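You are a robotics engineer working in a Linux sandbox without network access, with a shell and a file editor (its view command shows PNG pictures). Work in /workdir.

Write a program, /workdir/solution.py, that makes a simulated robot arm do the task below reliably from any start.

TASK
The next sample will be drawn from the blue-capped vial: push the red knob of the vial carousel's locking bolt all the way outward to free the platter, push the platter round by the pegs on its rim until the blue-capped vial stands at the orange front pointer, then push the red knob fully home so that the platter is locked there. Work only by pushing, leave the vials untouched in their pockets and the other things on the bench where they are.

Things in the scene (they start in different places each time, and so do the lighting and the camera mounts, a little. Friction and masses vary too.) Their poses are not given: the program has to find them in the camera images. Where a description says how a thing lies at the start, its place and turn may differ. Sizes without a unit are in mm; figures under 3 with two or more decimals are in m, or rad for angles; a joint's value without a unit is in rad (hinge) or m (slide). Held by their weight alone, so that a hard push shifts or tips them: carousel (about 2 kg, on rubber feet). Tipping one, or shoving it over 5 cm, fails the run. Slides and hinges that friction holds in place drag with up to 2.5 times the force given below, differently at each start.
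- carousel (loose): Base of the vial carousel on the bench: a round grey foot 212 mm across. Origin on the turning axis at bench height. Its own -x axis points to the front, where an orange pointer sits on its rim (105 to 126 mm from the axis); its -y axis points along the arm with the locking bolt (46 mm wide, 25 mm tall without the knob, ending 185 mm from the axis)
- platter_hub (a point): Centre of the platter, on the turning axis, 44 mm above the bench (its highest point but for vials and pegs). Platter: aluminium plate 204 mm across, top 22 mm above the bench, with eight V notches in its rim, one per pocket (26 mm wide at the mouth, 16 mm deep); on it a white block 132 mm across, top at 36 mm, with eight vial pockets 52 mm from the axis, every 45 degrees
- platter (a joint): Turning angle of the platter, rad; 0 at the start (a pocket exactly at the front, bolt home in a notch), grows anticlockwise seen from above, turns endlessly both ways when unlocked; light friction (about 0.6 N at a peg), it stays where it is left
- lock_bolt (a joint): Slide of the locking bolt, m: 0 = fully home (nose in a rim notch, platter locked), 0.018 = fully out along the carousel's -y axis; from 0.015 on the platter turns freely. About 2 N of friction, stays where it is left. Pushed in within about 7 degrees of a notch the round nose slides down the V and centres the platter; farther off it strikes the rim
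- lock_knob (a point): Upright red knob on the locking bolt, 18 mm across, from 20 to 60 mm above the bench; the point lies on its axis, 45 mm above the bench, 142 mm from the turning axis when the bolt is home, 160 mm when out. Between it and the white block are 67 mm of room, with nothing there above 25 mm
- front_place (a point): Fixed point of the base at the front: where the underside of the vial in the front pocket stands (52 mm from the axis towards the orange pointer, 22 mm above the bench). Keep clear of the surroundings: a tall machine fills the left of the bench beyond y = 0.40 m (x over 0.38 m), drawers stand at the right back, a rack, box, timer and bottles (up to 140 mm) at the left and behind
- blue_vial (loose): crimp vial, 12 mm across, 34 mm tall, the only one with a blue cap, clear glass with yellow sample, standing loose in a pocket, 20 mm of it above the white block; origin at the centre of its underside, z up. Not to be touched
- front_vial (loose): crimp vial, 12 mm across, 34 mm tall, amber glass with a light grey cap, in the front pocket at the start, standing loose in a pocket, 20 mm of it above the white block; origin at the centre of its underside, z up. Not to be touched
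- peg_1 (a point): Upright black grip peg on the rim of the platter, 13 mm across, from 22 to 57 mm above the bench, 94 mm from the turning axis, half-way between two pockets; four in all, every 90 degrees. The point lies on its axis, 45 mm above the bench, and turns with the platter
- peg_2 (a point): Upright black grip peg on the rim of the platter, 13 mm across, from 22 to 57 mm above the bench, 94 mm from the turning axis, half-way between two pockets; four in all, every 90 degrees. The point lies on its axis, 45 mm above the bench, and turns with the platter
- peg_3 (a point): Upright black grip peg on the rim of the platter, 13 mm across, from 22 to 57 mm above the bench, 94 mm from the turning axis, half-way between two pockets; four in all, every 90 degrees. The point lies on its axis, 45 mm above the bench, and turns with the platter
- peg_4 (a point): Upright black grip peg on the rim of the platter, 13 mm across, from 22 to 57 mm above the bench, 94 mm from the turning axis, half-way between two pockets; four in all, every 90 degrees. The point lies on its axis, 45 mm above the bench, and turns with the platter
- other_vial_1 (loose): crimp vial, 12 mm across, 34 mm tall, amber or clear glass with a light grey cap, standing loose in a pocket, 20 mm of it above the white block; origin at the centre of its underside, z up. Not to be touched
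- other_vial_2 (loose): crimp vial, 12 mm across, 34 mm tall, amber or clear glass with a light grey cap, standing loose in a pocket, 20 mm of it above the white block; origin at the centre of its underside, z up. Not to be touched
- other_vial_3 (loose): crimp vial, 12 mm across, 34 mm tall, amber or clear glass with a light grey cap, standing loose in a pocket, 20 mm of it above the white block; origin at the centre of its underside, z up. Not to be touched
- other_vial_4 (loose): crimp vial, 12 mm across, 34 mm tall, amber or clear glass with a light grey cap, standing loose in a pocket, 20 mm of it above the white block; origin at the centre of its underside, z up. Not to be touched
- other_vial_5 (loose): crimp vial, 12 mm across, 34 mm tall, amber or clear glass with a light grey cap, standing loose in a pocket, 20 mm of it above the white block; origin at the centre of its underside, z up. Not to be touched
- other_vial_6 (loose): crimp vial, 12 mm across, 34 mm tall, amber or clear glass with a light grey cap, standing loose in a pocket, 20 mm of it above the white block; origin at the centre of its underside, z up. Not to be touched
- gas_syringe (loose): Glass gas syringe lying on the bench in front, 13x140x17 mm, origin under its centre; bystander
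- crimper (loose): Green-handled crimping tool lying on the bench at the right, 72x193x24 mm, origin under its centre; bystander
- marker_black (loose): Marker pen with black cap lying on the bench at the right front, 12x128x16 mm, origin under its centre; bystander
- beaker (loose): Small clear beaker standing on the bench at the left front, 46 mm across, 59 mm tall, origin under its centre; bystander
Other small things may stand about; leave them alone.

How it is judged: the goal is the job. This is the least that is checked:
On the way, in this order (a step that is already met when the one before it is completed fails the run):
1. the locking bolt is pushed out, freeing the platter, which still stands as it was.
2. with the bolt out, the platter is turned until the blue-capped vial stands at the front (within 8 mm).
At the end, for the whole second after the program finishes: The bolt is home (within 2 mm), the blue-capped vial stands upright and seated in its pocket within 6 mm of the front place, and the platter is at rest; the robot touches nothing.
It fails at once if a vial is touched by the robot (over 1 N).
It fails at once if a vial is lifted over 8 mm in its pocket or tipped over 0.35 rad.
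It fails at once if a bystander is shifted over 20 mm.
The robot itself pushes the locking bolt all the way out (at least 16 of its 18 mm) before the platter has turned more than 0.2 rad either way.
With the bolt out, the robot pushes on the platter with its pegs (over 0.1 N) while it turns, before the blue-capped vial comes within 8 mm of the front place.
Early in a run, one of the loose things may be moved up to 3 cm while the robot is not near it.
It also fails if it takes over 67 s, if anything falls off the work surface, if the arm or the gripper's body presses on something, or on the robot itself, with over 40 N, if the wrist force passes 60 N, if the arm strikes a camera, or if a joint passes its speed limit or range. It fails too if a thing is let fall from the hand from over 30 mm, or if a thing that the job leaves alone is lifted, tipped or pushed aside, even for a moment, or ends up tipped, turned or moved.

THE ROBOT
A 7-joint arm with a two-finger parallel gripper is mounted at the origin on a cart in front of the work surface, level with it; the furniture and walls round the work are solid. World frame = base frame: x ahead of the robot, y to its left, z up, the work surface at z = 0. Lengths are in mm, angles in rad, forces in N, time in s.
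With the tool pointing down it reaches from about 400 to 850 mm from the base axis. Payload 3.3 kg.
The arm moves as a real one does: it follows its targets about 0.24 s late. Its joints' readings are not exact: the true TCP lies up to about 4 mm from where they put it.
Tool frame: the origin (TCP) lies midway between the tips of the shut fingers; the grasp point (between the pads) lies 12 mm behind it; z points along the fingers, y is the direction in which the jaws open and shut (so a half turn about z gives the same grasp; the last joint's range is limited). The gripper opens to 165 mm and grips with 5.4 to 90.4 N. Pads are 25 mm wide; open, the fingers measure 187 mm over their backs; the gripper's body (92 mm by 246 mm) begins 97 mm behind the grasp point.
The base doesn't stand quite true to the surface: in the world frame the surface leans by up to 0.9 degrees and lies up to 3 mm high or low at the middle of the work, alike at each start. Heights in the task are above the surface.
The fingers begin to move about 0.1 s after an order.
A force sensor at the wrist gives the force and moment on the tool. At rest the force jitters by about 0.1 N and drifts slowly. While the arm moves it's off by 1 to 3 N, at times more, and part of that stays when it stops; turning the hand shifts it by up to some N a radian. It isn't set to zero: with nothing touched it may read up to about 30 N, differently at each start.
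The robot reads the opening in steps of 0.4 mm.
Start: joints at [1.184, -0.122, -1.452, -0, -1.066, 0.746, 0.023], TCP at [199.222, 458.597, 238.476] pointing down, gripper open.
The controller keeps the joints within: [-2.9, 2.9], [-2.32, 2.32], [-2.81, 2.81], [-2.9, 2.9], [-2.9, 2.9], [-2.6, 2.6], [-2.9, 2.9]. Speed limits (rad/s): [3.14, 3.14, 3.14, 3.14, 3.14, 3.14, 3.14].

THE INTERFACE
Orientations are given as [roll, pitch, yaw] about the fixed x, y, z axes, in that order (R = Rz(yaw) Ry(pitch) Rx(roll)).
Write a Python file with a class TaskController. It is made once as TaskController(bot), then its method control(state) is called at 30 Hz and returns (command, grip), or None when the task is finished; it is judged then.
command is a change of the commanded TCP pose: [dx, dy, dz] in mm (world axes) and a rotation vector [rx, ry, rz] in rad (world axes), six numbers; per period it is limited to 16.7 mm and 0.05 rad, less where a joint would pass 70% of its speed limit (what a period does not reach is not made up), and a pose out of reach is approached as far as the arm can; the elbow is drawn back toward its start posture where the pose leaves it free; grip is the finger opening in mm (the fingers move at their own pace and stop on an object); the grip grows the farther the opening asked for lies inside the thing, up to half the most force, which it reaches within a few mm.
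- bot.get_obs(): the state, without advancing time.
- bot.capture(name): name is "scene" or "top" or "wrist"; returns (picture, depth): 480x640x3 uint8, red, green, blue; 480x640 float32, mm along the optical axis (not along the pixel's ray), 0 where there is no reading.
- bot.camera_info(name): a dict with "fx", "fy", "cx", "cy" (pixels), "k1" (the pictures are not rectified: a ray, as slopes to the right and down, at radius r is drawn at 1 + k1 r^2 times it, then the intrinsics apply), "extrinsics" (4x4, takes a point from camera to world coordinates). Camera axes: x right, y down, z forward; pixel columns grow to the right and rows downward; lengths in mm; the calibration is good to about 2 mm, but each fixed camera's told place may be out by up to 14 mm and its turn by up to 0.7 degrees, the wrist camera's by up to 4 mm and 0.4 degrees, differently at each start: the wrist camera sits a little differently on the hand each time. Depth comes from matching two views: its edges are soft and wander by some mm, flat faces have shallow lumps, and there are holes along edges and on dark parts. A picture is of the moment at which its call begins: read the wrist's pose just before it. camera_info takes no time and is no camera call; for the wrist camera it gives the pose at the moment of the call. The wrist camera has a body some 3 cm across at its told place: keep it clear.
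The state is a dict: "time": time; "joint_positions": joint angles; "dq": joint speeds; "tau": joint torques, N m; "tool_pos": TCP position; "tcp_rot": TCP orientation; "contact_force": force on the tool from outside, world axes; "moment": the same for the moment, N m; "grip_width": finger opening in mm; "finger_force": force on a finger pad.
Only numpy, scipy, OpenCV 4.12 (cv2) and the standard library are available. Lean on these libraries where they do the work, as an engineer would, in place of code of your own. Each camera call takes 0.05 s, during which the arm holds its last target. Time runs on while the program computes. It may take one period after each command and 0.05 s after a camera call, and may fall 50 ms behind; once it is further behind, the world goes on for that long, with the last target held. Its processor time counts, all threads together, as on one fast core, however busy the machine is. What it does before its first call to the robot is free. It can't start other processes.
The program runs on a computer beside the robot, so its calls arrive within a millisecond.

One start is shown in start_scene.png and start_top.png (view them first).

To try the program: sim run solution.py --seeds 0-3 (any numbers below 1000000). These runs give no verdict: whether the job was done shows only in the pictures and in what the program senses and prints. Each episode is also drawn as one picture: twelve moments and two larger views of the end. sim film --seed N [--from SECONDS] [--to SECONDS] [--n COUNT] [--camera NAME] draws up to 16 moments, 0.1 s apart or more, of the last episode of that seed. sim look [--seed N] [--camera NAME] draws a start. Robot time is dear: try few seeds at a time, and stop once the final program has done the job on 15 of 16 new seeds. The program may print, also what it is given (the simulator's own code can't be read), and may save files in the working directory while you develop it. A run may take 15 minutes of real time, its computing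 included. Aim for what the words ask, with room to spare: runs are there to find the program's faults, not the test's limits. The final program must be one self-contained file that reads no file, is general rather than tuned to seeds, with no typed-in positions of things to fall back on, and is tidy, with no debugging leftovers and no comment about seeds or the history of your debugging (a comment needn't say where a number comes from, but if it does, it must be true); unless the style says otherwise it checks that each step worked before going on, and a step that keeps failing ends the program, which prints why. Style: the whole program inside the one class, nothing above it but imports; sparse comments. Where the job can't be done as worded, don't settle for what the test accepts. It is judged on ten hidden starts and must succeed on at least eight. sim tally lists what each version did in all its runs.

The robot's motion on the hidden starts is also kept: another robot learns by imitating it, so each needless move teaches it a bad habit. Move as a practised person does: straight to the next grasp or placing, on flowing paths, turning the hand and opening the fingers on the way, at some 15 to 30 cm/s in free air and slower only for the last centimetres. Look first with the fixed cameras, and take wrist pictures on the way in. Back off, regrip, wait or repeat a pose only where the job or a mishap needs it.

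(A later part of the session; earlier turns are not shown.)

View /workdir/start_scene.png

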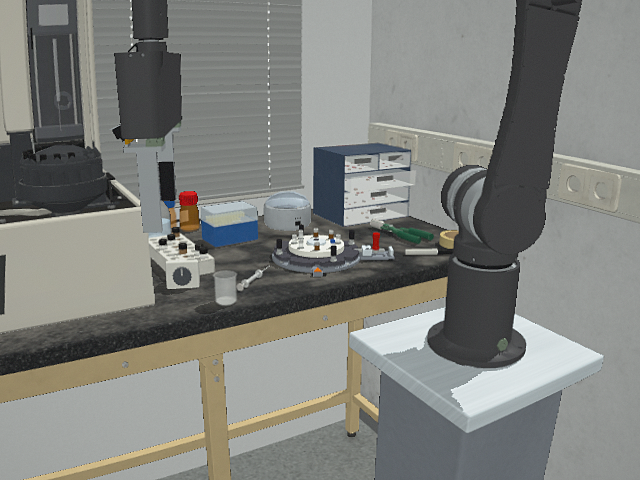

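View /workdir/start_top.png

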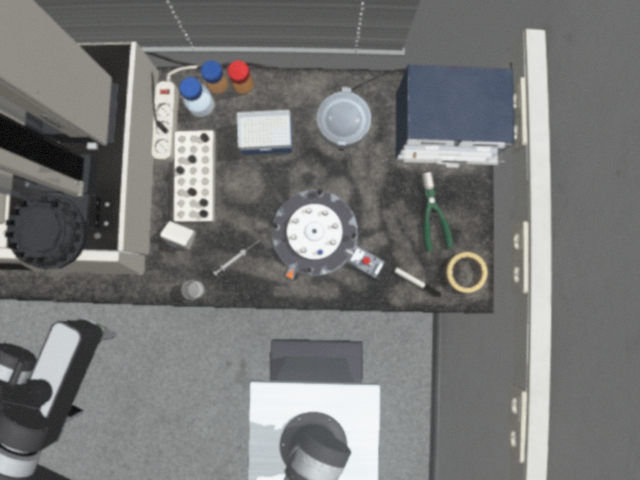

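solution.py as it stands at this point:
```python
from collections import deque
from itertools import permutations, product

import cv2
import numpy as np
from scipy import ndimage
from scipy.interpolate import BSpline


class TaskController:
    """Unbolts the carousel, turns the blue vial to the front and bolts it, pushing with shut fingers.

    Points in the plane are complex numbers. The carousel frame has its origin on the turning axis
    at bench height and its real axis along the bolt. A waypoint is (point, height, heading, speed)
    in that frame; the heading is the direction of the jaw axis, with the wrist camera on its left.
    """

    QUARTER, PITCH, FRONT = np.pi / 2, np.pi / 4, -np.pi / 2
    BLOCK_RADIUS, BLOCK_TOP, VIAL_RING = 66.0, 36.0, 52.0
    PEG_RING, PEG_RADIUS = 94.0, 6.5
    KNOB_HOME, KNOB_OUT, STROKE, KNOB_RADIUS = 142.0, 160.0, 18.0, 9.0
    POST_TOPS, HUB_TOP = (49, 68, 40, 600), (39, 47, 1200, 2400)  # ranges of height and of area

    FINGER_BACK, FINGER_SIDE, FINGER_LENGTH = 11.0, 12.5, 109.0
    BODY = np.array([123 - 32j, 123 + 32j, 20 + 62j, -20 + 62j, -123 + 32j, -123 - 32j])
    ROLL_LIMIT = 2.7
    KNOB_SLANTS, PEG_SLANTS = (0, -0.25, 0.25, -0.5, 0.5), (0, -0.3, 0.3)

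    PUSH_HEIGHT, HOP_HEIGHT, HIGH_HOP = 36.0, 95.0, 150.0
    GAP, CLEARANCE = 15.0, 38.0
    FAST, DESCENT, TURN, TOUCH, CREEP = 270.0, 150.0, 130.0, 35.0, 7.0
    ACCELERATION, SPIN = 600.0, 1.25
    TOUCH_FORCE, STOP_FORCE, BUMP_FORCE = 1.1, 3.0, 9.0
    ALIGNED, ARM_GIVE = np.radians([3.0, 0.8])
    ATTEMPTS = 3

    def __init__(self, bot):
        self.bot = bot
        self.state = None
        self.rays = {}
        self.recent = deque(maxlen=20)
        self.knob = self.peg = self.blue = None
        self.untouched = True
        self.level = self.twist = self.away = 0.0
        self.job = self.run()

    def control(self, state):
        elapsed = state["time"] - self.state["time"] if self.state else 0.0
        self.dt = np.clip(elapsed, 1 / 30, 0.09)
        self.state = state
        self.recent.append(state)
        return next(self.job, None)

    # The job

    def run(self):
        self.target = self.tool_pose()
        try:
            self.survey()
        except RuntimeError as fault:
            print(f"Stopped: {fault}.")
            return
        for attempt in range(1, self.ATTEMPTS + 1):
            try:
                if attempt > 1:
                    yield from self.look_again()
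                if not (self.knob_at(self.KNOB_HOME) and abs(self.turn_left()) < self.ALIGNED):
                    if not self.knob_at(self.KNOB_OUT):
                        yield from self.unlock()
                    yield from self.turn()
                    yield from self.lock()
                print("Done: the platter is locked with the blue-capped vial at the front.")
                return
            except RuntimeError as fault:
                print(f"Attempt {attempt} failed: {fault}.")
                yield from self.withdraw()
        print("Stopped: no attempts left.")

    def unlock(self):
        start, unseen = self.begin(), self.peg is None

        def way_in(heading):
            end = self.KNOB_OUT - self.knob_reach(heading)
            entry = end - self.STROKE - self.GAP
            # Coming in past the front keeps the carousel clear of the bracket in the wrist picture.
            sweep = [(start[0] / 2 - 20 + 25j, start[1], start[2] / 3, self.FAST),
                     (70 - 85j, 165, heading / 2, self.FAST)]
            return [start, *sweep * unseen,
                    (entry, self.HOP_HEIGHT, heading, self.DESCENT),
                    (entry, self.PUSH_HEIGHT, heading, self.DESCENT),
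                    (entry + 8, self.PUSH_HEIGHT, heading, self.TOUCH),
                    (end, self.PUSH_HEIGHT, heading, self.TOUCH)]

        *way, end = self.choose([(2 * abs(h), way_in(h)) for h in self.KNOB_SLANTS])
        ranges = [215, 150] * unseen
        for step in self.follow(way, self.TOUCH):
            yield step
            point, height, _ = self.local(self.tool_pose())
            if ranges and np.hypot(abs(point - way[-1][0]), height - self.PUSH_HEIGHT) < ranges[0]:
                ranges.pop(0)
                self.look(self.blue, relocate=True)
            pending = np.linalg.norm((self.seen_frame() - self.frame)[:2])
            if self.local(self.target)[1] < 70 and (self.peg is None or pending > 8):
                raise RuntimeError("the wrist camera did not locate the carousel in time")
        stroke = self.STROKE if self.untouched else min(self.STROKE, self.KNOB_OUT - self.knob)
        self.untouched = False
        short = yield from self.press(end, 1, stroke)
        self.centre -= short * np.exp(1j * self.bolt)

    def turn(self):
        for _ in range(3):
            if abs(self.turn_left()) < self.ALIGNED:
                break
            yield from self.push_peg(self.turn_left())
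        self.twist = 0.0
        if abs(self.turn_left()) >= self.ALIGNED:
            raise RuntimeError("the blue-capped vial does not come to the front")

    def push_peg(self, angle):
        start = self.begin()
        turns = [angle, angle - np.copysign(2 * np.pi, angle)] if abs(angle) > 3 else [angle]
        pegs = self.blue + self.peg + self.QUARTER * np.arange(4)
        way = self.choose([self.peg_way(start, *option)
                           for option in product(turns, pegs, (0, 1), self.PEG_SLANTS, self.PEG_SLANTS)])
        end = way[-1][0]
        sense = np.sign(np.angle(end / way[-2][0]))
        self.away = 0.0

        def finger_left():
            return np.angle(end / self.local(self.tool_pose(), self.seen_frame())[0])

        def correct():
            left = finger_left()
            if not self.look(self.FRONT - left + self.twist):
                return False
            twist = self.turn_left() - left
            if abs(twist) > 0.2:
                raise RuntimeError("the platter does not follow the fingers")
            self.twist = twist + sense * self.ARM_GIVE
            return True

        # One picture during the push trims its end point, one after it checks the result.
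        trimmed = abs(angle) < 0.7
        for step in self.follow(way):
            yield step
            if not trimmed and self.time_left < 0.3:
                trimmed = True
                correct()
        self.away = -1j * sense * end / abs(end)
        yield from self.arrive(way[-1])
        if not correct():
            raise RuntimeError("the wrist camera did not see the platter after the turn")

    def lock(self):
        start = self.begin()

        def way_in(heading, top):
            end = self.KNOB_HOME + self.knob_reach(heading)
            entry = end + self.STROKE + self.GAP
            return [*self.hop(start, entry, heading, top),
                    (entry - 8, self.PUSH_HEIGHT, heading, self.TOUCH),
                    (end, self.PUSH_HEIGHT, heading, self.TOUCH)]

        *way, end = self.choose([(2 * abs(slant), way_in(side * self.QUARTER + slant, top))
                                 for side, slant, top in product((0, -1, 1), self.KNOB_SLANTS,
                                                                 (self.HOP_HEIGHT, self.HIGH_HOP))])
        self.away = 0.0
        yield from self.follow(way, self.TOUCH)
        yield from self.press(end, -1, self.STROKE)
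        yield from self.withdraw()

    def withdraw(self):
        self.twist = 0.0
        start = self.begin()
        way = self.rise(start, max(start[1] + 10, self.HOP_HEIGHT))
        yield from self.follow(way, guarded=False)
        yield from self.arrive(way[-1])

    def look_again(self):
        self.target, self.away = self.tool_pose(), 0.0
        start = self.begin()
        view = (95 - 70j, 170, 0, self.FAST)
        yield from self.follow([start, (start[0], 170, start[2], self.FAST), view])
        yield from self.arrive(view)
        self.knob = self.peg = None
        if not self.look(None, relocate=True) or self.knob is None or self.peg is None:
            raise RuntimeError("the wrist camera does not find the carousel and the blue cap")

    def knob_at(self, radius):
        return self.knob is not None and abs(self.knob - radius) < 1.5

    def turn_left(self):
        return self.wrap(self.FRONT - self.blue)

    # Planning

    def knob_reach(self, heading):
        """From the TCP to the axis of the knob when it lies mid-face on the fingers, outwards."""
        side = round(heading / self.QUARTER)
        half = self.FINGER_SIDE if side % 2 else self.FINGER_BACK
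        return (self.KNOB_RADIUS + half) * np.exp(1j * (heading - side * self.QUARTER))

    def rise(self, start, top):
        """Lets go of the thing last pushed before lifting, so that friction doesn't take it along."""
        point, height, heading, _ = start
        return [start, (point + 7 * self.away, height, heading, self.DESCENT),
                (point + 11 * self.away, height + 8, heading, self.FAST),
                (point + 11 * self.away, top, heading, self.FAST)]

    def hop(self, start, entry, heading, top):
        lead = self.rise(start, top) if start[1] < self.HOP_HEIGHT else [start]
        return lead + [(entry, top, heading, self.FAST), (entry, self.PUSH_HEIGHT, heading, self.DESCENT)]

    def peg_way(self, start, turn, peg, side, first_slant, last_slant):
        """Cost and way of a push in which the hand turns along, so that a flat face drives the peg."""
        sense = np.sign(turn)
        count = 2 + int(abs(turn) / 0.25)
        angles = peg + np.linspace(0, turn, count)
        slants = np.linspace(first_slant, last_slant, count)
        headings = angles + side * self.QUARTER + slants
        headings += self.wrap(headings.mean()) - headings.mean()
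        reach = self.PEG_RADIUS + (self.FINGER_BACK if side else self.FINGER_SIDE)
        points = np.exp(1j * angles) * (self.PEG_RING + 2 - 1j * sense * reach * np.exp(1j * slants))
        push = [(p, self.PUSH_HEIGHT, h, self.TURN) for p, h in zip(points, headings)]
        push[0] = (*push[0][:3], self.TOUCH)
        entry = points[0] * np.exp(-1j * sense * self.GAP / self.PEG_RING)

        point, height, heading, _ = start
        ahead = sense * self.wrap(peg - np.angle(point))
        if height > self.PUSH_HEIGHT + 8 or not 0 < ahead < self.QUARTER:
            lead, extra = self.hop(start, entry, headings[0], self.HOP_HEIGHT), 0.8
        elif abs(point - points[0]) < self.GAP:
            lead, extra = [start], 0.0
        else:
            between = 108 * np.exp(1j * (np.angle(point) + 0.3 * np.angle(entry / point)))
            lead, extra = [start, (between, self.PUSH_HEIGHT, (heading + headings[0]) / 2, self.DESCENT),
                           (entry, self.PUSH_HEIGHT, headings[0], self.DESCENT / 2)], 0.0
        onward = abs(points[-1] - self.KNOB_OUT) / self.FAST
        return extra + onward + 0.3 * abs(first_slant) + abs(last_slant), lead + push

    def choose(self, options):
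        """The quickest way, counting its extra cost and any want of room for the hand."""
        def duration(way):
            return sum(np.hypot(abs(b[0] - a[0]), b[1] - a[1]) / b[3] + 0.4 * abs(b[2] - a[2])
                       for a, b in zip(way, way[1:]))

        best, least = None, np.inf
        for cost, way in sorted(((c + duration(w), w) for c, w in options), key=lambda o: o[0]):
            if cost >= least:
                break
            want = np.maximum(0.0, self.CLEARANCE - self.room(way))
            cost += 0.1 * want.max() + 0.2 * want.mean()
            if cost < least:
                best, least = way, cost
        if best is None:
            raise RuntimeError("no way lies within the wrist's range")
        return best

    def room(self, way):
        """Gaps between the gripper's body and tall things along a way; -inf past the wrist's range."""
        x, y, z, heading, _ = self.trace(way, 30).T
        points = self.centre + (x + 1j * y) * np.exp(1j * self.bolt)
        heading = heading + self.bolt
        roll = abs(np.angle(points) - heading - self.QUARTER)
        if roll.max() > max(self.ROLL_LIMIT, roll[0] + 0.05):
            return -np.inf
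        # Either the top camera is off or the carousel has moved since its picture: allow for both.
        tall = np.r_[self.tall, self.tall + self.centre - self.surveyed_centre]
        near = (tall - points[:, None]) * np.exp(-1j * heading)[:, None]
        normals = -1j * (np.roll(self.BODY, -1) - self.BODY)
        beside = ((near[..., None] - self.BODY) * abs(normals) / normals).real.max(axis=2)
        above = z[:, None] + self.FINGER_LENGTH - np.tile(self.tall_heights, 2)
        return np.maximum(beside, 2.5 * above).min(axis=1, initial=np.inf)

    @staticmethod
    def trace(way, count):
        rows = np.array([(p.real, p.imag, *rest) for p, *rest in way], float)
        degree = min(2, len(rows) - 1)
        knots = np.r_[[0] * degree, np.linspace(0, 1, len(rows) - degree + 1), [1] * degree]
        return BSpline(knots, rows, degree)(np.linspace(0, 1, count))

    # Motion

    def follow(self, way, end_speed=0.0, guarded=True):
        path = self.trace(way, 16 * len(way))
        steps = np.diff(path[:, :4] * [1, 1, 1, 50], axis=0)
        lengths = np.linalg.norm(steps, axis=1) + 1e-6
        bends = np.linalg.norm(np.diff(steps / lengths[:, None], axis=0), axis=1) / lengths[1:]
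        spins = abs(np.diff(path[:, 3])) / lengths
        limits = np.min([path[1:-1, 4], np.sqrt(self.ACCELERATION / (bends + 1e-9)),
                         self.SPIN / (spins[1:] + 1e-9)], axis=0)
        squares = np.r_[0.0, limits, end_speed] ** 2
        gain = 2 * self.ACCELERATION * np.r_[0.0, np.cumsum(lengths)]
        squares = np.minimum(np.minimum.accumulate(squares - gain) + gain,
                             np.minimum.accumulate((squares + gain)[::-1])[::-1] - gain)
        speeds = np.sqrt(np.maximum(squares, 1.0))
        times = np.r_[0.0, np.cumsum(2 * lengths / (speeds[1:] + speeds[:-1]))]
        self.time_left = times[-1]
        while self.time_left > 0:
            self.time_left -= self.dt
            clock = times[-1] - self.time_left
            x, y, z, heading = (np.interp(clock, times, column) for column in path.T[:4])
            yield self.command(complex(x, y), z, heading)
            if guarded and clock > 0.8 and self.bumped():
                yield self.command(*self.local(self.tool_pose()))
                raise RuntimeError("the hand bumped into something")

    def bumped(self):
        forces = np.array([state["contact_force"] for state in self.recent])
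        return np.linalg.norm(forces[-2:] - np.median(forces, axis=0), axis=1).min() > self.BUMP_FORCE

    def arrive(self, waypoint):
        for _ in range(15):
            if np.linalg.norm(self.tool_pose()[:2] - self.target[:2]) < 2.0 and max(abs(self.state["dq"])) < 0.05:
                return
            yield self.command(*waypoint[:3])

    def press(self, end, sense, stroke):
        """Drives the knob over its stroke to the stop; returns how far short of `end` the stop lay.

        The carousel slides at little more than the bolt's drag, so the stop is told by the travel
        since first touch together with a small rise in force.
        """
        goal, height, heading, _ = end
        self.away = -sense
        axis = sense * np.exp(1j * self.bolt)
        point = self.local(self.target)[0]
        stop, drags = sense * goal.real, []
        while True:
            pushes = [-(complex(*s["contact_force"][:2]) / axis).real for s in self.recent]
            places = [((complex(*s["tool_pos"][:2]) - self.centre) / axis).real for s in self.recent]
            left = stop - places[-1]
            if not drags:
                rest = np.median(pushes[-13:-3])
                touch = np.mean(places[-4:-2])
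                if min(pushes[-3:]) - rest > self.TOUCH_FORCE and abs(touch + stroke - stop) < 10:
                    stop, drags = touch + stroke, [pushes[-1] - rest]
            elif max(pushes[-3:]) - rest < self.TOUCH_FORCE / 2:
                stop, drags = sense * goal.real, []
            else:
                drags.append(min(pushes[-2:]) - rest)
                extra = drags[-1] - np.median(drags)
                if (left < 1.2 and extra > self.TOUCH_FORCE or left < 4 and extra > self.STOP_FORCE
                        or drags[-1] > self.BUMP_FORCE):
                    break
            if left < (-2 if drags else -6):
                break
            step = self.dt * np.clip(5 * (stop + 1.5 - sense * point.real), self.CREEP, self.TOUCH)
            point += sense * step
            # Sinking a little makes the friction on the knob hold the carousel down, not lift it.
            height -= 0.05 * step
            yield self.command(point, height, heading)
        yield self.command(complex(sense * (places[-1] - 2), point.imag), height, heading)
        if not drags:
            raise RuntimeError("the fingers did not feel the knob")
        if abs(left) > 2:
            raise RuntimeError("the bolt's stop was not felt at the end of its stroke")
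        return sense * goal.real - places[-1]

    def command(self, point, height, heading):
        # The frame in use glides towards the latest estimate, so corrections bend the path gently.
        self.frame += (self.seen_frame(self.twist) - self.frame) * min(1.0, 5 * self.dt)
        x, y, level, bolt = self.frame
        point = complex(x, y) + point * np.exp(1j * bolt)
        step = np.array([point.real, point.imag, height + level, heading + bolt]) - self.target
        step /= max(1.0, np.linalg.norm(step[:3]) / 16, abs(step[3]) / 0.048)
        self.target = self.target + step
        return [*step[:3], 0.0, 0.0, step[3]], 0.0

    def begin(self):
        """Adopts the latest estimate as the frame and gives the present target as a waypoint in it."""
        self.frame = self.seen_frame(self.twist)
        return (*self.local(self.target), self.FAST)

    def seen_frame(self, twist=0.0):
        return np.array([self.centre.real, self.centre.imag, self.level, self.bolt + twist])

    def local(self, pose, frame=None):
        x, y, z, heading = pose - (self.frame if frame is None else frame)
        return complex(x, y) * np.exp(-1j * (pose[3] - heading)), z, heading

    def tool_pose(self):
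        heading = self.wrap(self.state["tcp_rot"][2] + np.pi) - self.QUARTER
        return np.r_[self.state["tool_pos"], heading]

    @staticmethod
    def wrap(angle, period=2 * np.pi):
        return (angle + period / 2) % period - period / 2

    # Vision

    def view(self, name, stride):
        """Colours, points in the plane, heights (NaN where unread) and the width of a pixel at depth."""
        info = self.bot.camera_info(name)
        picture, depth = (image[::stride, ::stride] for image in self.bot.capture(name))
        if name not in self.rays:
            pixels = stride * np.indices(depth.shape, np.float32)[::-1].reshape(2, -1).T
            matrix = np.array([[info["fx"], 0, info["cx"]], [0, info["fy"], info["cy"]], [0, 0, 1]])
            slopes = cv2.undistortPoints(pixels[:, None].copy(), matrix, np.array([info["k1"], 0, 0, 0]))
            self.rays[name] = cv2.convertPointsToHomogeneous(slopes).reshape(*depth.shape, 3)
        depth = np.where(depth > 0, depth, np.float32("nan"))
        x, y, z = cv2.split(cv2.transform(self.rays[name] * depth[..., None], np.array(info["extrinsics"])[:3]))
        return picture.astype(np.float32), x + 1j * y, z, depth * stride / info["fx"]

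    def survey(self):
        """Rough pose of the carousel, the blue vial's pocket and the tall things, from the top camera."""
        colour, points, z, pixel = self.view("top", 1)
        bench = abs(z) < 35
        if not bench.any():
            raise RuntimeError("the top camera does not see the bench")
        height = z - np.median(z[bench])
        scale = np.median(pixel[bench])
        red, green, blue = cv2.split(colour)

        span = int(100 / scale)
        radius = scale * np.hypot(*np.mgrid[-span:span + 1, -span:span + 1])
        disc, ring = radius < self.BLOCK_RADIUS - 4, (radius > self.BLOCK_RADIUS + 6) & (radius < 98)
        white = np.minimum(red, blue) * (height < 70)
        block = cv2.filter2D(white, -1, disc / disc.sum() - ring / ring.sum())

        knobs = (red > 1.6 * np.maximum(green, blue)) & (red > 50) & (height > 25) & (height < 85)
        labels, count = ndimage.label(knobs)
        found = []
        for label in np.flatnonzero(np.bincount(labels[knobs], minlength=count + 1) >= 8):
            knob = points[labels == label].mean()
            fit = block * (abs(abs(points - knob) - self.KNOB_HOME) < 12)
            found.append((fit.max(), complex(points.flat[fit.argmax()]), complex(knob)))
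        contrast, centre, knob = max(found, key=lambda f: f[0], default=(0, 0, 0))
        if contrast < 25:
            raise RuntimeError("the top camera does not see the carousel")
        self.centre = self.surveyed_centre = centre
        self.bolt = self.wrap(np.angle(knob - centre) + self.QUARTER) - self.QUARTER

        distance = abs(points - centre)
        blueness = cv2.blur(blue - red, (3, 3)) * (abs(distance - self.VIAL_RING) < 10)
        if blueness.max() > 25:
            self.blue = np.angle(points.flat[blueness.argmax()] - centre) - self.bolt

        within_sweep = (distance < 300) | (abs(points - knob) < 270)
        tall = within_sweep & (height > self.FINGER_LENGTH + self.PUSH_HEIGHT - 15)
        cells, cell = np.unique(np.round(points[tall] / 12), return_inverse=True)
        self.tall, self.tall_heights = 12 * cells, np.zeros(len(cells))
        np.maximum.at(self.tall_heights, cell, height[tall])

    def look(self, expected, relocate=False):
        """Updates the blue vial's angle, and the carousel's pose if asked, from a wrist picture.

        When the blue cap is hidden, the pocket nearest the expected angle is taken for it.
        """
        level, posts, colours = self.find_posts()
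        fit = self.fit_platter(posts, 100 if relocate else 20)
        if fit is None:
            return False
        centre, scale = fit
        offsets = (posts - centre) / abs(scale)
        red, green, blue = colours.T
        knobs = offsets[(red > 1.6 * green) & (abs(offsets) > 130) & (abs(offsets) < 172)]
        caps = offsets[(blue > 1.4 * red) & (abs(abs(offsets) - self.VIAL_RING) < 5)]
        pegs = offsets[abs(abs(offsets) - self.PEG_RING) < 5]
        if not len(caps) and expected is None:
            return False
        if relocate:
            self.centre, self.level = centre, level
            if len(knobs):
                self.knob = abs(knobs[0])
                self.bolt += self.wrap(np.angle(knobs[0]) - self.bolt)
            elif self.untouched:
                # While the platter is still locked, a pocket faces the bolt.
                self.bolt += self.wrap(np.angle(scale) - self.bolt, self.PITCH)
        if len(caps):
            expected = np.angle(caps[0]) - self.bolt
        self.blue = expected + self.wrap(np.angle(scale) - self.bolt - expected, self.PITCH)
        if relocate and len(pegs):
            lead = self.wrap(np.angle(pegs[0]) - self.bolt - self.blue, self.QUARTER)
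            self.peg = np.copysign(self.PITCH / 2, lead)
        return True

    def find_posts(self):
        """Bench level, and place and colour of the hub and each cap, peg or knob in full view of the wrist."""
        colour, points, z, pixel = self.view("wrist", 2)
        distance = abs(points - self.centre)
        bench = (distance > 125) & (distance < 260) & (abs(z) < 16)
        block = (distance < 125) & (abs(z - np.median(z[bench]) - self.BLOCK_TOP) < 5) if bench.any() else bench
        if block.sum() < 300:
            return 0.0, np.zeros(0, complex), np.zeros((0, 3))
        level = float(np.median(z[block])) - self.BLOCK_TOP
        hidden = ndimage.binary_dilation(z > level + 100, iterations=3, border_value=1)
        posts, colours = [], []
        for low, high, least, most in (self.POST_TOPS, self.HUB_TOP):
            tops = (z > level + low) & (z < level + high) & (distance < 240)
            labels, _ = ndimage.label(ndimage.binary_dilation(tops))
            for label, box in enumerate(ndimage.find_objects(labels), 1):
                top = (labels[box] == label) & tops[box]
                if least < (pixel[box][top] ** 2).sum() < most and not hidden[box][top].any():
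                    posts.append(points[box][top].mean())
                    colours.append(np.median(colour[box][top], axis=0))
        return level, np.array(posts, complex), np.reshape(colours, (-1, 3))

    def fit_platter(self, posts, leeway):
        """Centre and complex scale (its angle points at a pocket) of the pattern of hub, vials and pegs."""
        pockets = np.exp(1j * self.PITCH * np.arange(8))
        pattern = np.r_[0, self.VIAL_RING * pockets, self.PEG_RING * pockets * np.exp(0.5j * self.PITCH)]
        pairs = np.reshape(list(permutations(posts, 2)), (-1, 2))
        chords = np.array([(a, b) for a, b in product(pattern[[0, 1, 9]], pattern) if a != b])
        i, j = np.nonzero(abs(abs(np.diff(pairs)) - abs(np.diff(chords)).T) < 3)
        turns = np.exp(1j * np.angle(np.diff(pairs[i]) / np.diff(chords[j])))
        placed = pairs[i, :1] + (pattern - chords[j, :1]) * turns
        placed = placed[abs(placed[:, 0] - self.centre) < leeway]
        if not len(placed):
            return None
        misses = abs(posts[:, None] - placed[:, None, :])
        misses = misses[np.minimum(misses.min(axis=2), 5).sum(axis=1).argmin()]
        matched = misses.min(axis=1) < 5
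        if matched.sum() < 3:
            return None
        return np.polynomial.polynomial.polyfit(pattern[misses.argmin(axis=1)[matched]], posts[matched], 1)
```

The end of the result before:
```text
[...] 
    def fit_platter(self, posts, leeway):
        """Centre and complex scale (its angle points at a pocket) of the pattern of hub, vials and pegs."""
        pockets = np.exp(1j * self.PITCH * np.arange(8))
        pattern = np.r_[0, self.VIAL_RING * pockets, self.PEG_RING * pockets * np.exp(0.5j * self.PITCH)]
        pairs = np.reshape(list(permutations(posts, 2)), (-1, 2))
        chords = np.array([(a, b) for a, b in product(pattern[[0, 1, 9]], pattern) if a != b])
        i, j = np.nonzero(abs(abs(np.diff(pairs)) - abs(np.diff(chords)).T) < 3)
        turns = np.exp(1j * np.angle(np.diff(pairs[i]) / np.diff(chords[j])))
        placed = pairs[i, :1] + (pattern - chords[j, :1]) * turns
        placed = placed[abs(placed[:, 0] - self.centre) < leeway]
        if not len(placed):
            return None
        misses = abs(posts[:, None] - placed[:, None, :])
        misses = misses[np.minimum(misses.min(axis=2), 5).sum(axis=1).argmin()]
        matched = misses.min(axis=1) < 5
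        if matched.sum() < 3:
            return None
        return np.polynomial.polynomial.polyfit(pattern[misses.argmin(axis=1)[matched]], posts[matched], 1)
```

```bash
cd /workdir; python3 - <<'E'
s=open('solution.py').read()
def rep(a,b):
    global s
    assert s.count(a)==1,a
    s=s.replace(a,b)
rep('''        self.knob = self.peg = self.blue = None
        self.untouched = True
        self.level = self.twist = self.away = 0.0
''','''        self.knob = None  # its distance from the axis when last seen
        self.blue = None  # angle of the blue vial's pocket
        self.peg = None  # angle from that pocket to a peg
        self.level = 0.0  # bench height under the carousel
        self.twist = 0.0  # trim on the angle at which a peg push ends
        self.away = 0.0  # direction that lets go of the thing last pushed
        self.untouched = True
''')
rep('''            return [start, *sweep * unseen,
''','''            return [start, *(sweep if unseen else []),
''')
rep("ranges = [215, 150] * unseen","ranges = [215, 150] if unseen else []")
rep('''        x, y, z, heading = pose - (self.frame if frame is None else frame)
        return complex(x, y) * np.exp(-1j * (pose[3] - heading)), z, heading
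''','''        frame = self.frame if frame is None else frame
        x, y, z, heading = pose - frame
        return complex(x, y) * np.exp(-1j * frame[3]), z, heading
''')
rep('''            if np.linalg.norm(self.tool_pose()[:2] - self.target[:2]) < 2.0 and max(abs(self.state["dq"])) < 0.05:
''','''            lag = np.linalg.norm((self.tool_pose() - self.target)[:2])
            if lag < 2.0 and np.abs(self.state["dq"]).max() < 0.05:
''')
rep('''        x, y, z = cv2.split(cv2.transform(self.rays[name] * depth[..., None], np.array(info["extrinsics"])[:3]))
''','''        to_world = np.array(info["extrinsics"])[:3]
        x, y, z = cv2.split(cv2.transform(self.rays[name] * depth[..., None], to_world))
''')
rep('''        block = (distance < 125) & (abs(z - np.median(z[bench]) - self.BLOCK_TOP) < 5) if bench.any() else bench
''','''        level = np.median(z[bench]) if bench.any() else 0.0
        block = (distance < 125) & (abs(z - level - self.BLOCK_TOP) < 5)
''')
rep('"""Bench level, and place and colour of the hub and each cap, peg or knob in full view of the wrist."""','"""Bench level, and place and colour of the hub and each cap, peg or knob in full view."""')
rep("    BODY = np.array(","    # Outline of the gripper's body, with the camera bracket, about the TCP.\n    BODY = np.array(")
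rep('''                if (left < 1.2 and extra > self.TOUCH_FORCE or left < 4 and extra > self.STOP_FORCE
                        or drags[-1] > self.BUMP_FORCE):
''','''                rise = self.TOUCH_FORCE if left < 1.2 else self.STOP_FORCE
                if (left < 4 and extra > rise) or drags[-1] > self.BUMP_FORCE:
''')
open('solution.py','w').write(s)
E
awk 'length>108' solution.py
python3 dev/mk.py pass 'n_push=0
    def push_peg(s,a):
        s.n_push+=1; mode=int(s.surveyed_centre.real)
        s.ARM_GIVE=np.radians({515:-6,574:7,549:-10}[mode] if s.n_push==1 else 0.8)
        yield from Base.push_peg(s,a)
        if mode==549 and s.n_push==1: s.blue=s.FRONT'
sim run dev/run.py --seeds 1-3 2>&1 | grep -v -e drawn -e printed
```

```text
seed 1: ran (16.43 s)
  peaks (forces smoothed over 0.04 s; joint_speed as a share of its limit): {'wrist_N': 6.55, 'joint_speed': 0.45}
    top (516+76j) [-64. -46.]
      plan n 7 room 35 end h 0
    2.22 look True n 8 (523.1+62.1j) lvl 4.6 bolt -64.7 blue -45.2 twist 0.0 141.3
    2.57 look True n 11 (524.4+62.1j) lvl 4.5 bolt -64.9 blue -44.7 twist 0.0 142.1
    4.65 press short -1.9
      plan n 8 room 29 end h -22
    6.45 look True n 5 (525.2+60.4j) lvl 4.5 bolt -64.9 blue -60.2 twist 0.0 142.1
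    7.00 look True n 5 (525.2+60.4j) lvl 4.5 bolt -64.9 blue -83.8 twist 5.9 142.1
      plan n 3 room 233 end h -22
    7.42 look True n 6 (525.2+60.4j) lvl 4.5 bolt -64.9 blue -84.5 twist 6.5 142.1
      plan n 3 room 222 end h -22
    8.17 look True n 6 (525.2+60.4j) lvl 4.5 bolt -64.9 blue -89.6 twist 0.5 142.1
      plan n 8 room 48 end h 90
    12.05 press short -0.3
    Done: the platter is locked with the blue-capped vial at the front.
    finished 13.02
    15.08 look True n 12 (525.2+61.7j) lvl 4.6 bolt -64.9 blue -89.9 twist 0.0 141.8
    log 515_76
seed 2: ran (18.87 s)
  peaks (forces smoothed over 0.04 s; joint_speed as a share of its limit): {'wrist_N': 10.34, 'joint_speed': 0.38}
    top (574+73j) [-114.   45.]
      plan n 7 room 173 end h 0
    2.18 look True n 13 (561.9+68.9j) lvl 3.3 bolt -114.4 blue 45.3 twist 0.0 141.5
    2.47 look True n 13 (563.2+69j) lvl 3.1 bolt -114.3 blue 45.1 twist 0.0 141.0
    4.48 press short 2.5
      plan n 14 room 175 end h -113
    7.65 look True n 7 (564.2+71.2j) lvl 3.1 bolt -114.3 blue -60.5 twist 0.0 141.0
    8.43 look True n 6 (564.2+71.2j) lvl 3.1 bolt -114.3 blue -95.5 twist -6.7 141.0
      plan n 5 room 179 end h -112
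    10.38 look True n 5 (564.2+71.2j) lvl 3.1 bolt -114.3 blue 263.7 twist -6.2 141.0
      plan n 3 room 257 end h -113
    11.03 look True n 5 (564.2+71.2j) lvl 3.1 bolt -114.3 blue 268.1 twist -0.4 141.0
      plan n 8 room 114 end h -90
    14.45 press short -0.3
    Done: the platter is locked with the blue-capped vial at the front.
    finished 15.45
    17.52 look True n 12 (563.8+68.4j) lvl 3.1 bolt -114.4 blue 269.3 twist 0.0 141.4
    log 574_73
seed 3: ran (23.9 s)
  peaks (forces smoothed over 0.04 s; joint_speed as a share of its limit): {'wrist_N': 9.06, 'joint_speed': 0.34}
    top (549-40j) [-86. -44.]
      plan n 7 room 66 end h 0
    2.58 look True n 9 (549.9-27.2j) lvl 5.6 bolt -86.0 blue -44.9 twist 0.0 141.8
    2.90 look True n 13 (551-27.7j) lvl 5.6 bolt -85.9 blue -45.1 twist 0.0 140.9
    4.92 press short 1.2
      plan n 8 room 67 end h -22
    6.72 look True n 6 (550.9-26.5j) lvl 5.6 bolt -85.9 blue -61.0 twist 0.0 140.9
    7.17 look True n 6 (550.9-26.5j) lvl 5.6 bolt -85.9 blue -81.3 twist 10.2 140.9
      plan n 8 room 56 end h 0
    Attempt 1 failed: the bolt's stop was not felt at the end of its stroke.
    13.62 look True n 13 (550.2-10.4j) lvl 5.9 bolt -85.3 blue -81.4 twist 0.0 157.4
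      plan n 5 room 65 end h 0
    15.97 press short 1.2
      plan n 5 room 66 end h -22
    17.37 look True n 4 (550.1-9.1j) lvl 5.9 bolt -85.3 blue -89.0 twist 0.0 157.4
      plan n 8 room 56 end h 0
    20.25 press short -0.4
    Done: the platter is locked with the blue-capped vial at the front.
    finished 21.22
    22.55 look True n 12 (550-10.3j) lvl 5.9 bolt -85.0 blue -89.5 twist 0.0 142.5
    log 549_-39
3 run
```

```bash
cd /workdir; sim run solution.py --seeds 100-107 2>&1 | grep -v printed
```

```text
seed 100: ran (13.36 s, 0.14 s of it while the program computed)
  peaks (forces smoothed over 0.04 s; joint_speed as a share of its limit): {'wrist_N': 10.94, 'joint_speed': 0.34}
    Done: the platter is locked with the blue-capped vial at the front.
seed 101: ran (12.78 s)
  peaks (forces smoothed over 0.04 s; joint_speed as a share of its limit): {'wrist_N': 11.03, 'joint_speed': 0.33}
    Done: the platter is locked with the blue-capped vial at the front.
seed 102: ran (13.95 s)
  peaks (forces smoothed over 0.04 s; joint_speed as a share of its limit): {'wrist_N': 8.57, 'joint_speed': 0.5}
    Done: the platter is locked with the blue-capped vial at the front.
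seed 103: ran (16.01 s, 0.06 s of it while the program computed)
  peaks (forces smoothed over 0.04 s; joint_speed as a share of its limit): {'wrist_N': 6.73, 'joint_speed': 0.47}
    Done: the platter is locked with the blue-capped vial at the front.
seed 104: ran (12.94 s, 0.19 s of it while the program computed)
  peaks (forces smoothed over 0.04 s; joint_speed as a share of its limit): {'wrist_N': 8.84, 'joint_speed': 0.37}
    Done: the platter is locked with the blue-capped vial at the front.
seed 105: ran (13.35 s)
  peaks (forces smoothed over 0.04 s; joint_speed as a share of its limit): {'wrist_N': 8.1, 'joint_speed': 0.41}
    Done: the platter is locked with the blue-capped vial at the front.
seed 106: ran (12.93 s, 0.08 s of it while the program computed)
  peaks (forces smoothed over 0.04 s; joint_speed as a share of its limit): {'wrist_N': 7.5, 'joint_speed': 0.33}
    Done: the platter is locked with the blue-capped vial at the front.
seed 107: ran (12.89 s, 0.14 s of it while the program computed)
  peaks (forces smoothed over 0.04 s; joint_speed as a share of its limit): {'wrist_N': 8.71, 'joint_speed': 0.31}
    Done: the platter is locked with the blue-capped vial at the front.
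seed 100 drawn, picture: /workdir/pics/film_33_100.png
seed 101 drawn, picture: /workdir/pics/film_33_101.png
seed 102 drawn, picture: /workdir/pics/film_33_102.png
seed 103 drawn, picture: /workdir/pics/film_33_103.png
seed 104 drawn, picture: /workdir/pics/film_33_104.png
seed 105 drawn, picture: /workdir/pics/film_33_105.png
seed 106 drawn, picture: /workdir/pics/film_33_106.png
seed 107 drawn, picture: /workdir/pics/film_33_107.png
8 run
```

```bash
cd /workdir; cat > dev/end.py <<'E'
import sys,glob,cv2,numpy as np
I=[]
for s in range(int(sys.argv[1]),int(sys.argv[1])+8):
    im=cv2.imread(sorted(glob.glob(f'pics/film_*_{s}.png'))[-1]); b=im[675:]
    w=cv2.resize(b[:,:600],(480,360)); t=cv2.resize(b[130:280,820+10:1030],(480,360),interpolation=cv2.INTER_CUBIC)
    cv2.putText(w,str(s),(5,350),0,.8,(0,255,255),2); I.append(np.hstack([w,t]))
cv2.imwrite('dev/a.png',np.vstack([np.hstack(I[j:j+2]) for j in range(0,8,2)]))
E
python3 dev/end.py 100
```

View /workdir/dev/a.png

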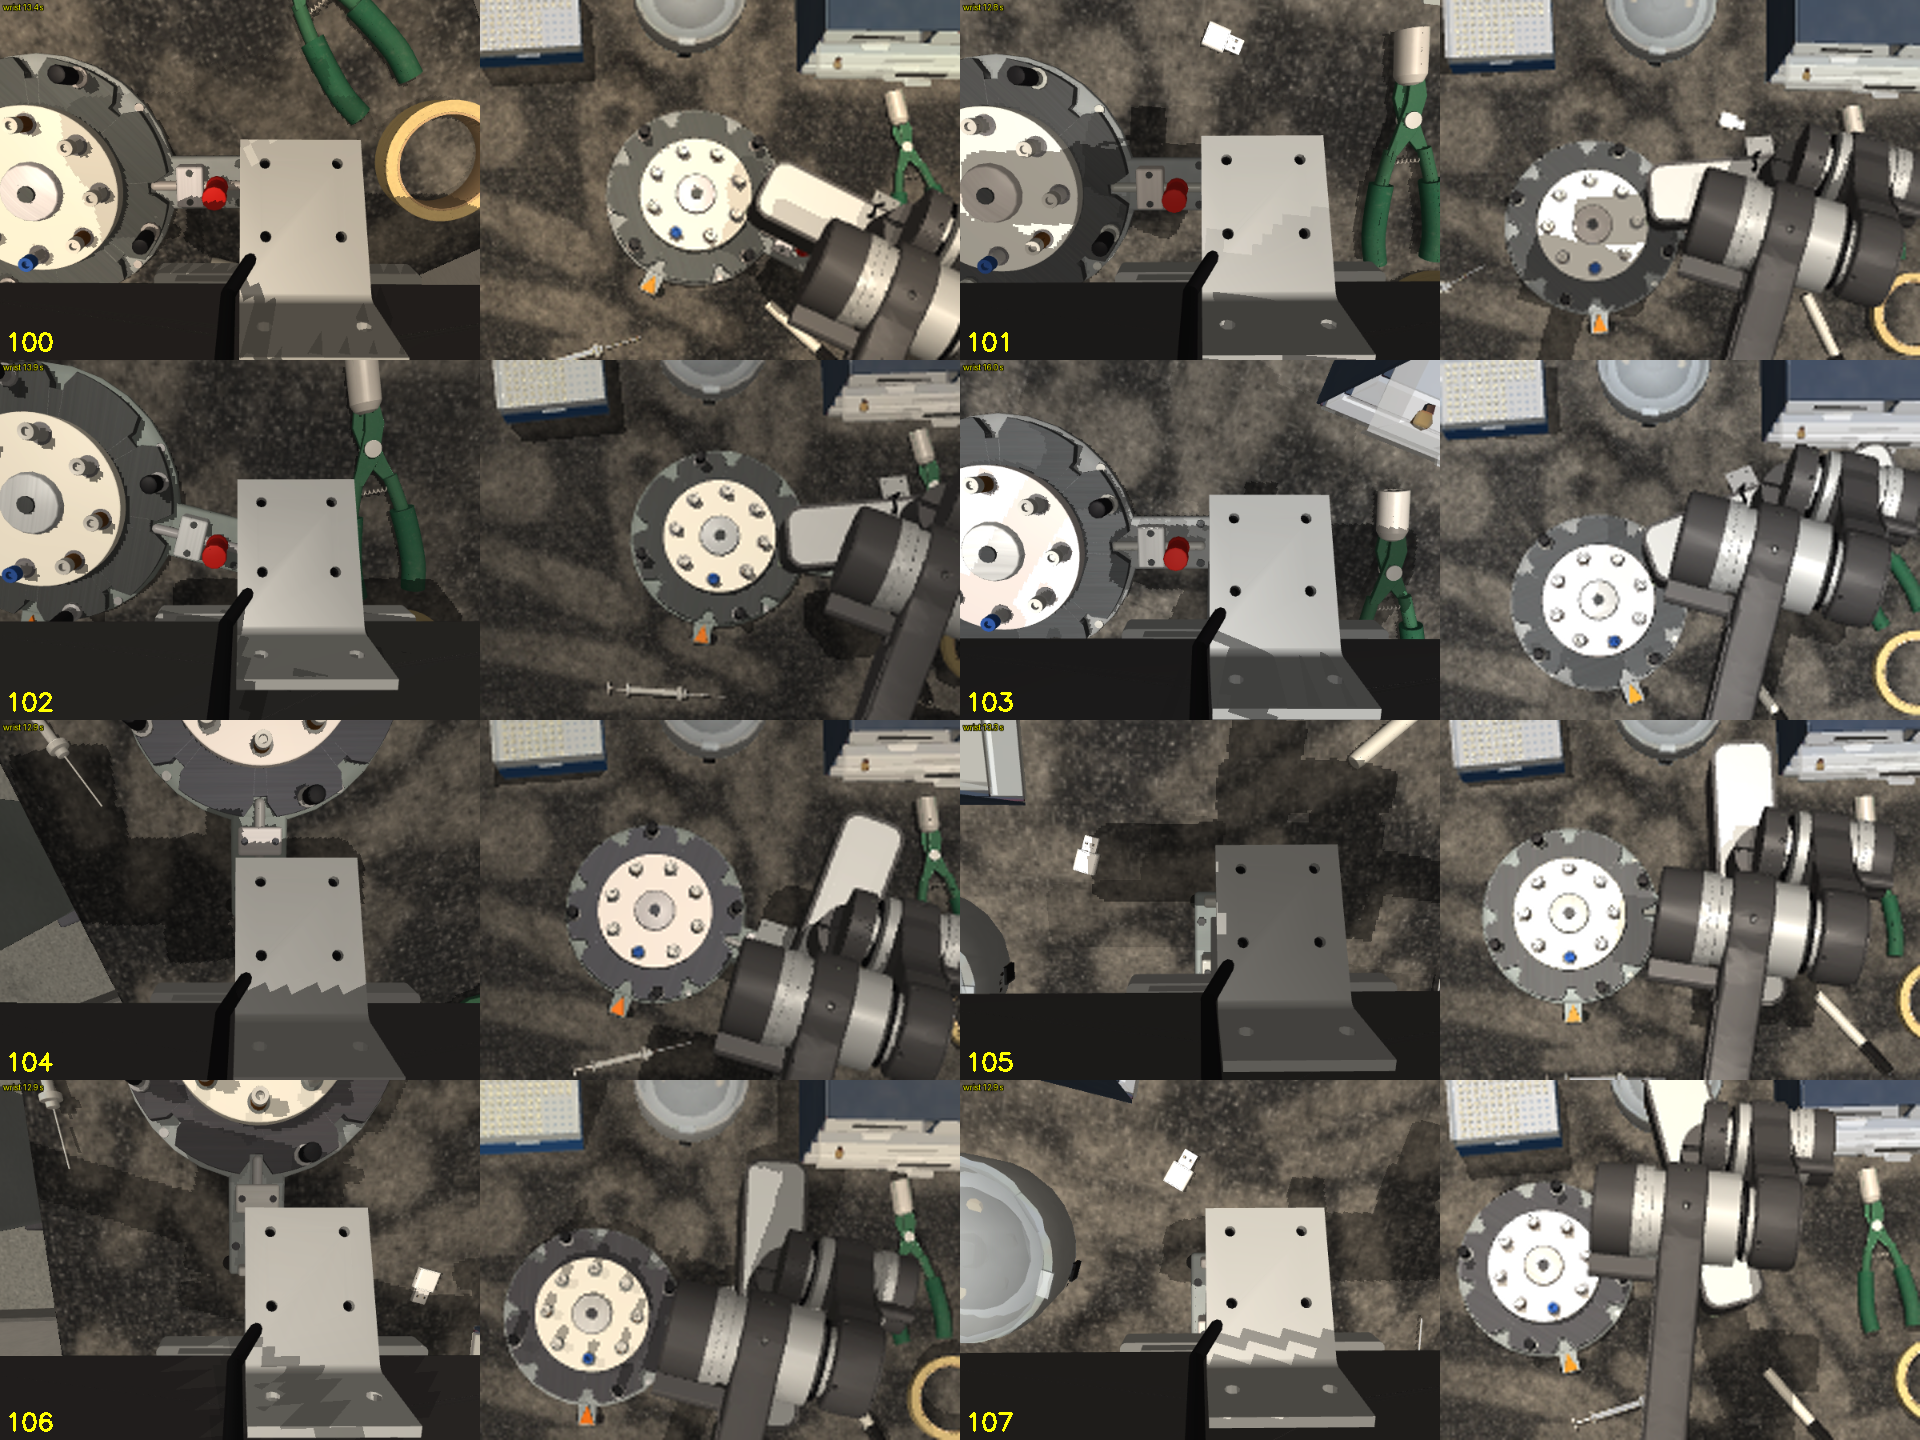

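```bash
cd /workdir; sim run solution.py --seeds 108-115 2>&1 | grep -v -e printed -e drawn; python3 dev/end.py 108; sim tally solution.py | tail -20
```

View /workdir/dev/a.png

```text
seed 108: ran (13.91 s, 0.06 s of it while the program computed)
  peaks (forces smoothed over 0.04 s; joint_speed as a share of its limit): {'wrist_N': 7.74, 'joint_speed': 0.43}
    Done: the platter is locked with the blue-capped vial at the front.
seed 109: ran (15.2 s, 0.08 s of it while the program computed)
  peaks (forces smoothed over 0.04 s; joint_speed as a share of its limit): {'wrist_N': 7.23, 'joint_speed': 0.46}
    Done: the platter is locked with the blue-capped vial at the front.
seed 110: ran (12.82 s, 0.14 s of it while the program computed)
  peaks (forces smoothed over 0.04 s; joint_speed as a share of its limit): {'wrist_N': 8.85, 'joint_speed': 0.35}
    Done: the platter is locked with the blue-capped vial at the front.
seed 111: ran (12.37 s, 0.28 s of it while the program computed)
  peaks (forces smoothed over 0.04 s; joint_speed as a share of its limit): {'wrist_N': 10.54, 'joint_speed': 0.32}
    Done: the platter is locked with the blue-capped vial at the front.
seed 112: ran (14.45 s)
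  peaks (forces smoothed over 0.04 s; joint_speed as a share of its limit): {'wrist_N': 9.67, 'joint_speed': 0.34}
    Done: the platter is locked with the blue-capped vial at the front.
seed 113: ran (12.88 s)
  peaks (forces smoothed over 0.04 s; joint_speed as a share of its limit): {'wrist_N': 7.05, 'joint_speed': 0.33}
    Done: the platter is locked with the blue-capped vial at the front.
seed 114: ran (14.63 s, 0.05 s of it while the program computed)
  peaks (forces smoothed over 0.04 s; joint_speed as a share of its limit): {'wrist_N': 9.57, 'joint_speed': 0.53}
    Done: the platter is locked with the blue-capped vial at the front.
seed 115: ran (12.46 s, 0.14 s of it while the program computed)
  peaks (forces smoothed over 0.04 s; joint_speed as a share of its limit): {'wrist_N': 7.1, 'joint_speed': 0.45}
    Done: the platter is locked with the blue-capped vial at the front.
8 run
version 1, dev/probe.py: 4 runs, on seeds 0-3; peak wrist force 0 N, highest fall 0 mm, largest shift of a thing to be left alone 0 mm
version 2, dev/probe2.py: 2 runs, on seeds 1-2; peak wrist force 2 N, highest fall 0 mm, largest shift of a thing to be left alone 0 mm
version 3, dev/run.py: 2 runs, on seeds 1-2; peak wrist force 9 N, highest fall 0 mm, largest shift of a thing to be left alone 0 mm
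version 4, dev/run.py: 4 runs, on seeds 1-2,42,44; peak wrist force 9 N, highest fall 0 mm, largest shift of a thing to be left alone 0 mm
version 5, dev/run.py: 5 runs, on seeds 9,23,28,38,46; peak wrist force 10 N, highest fall 0 mm, largest shift of a thing to be left alone 0 mm
version 6, dev/run.py: 5 runs, on seeds 5,9,23,38,46; peak wrist force 11 N, highest fall 0 mm, largest shift of a thing to be left alone 0 mm
version 7, dev/run.py: 3 runs, on seeds 1-3; peak wrist force 10 N, highest fall 0 mm, largest shift of a thing to be left alone 0 mm
version 8, solution.py as it stands: 16 runs, on seeds 100-115; peak wrist force 11 N, highest fall 0 mm, largest shift of a thing to be left alone 0 mm
```

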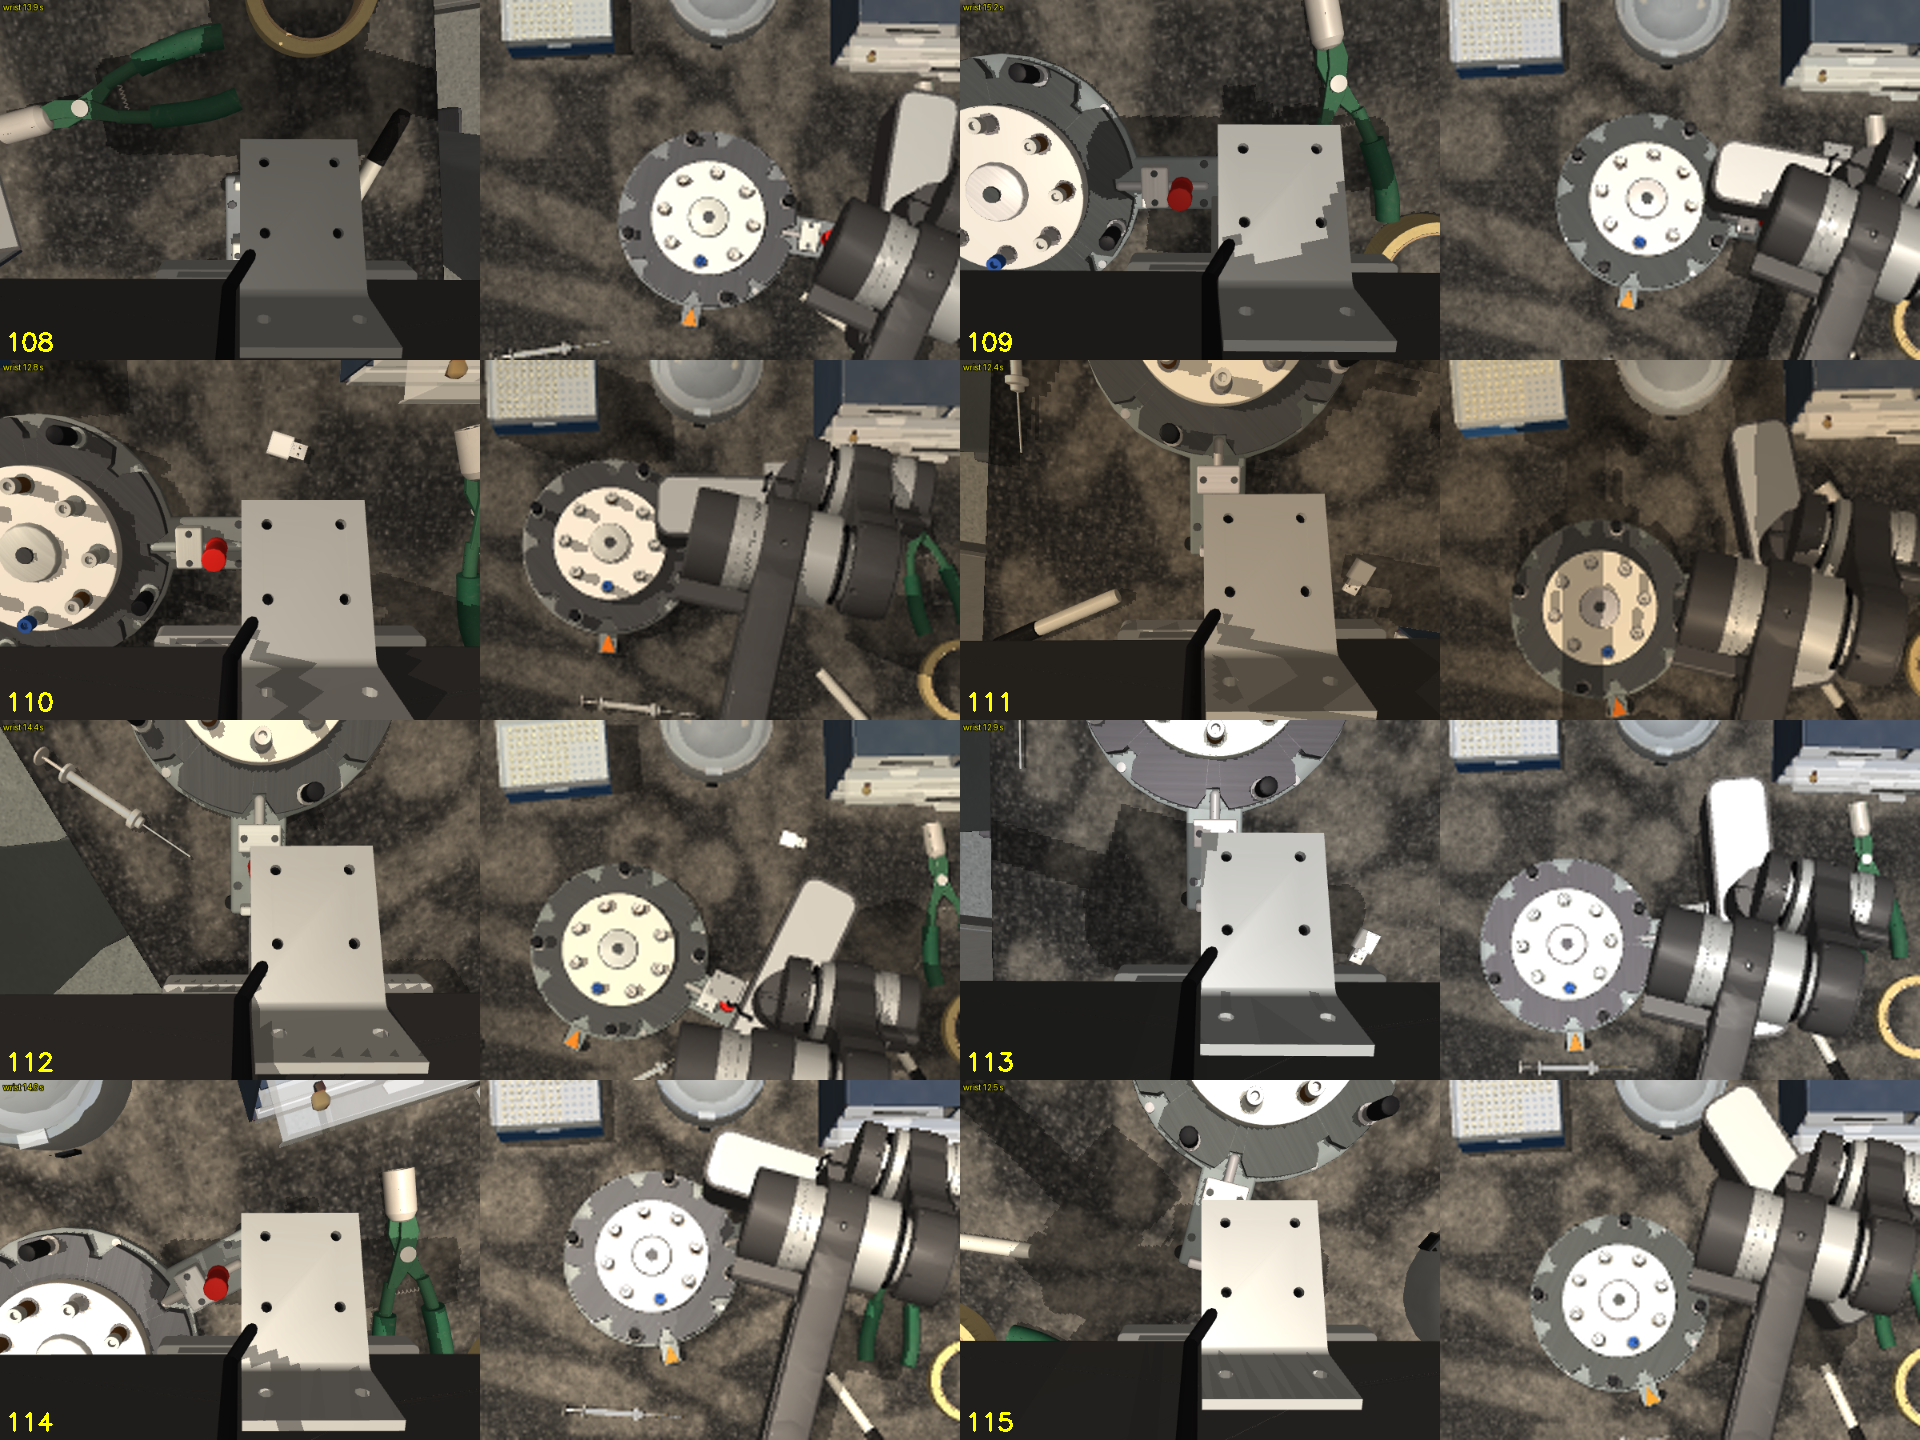

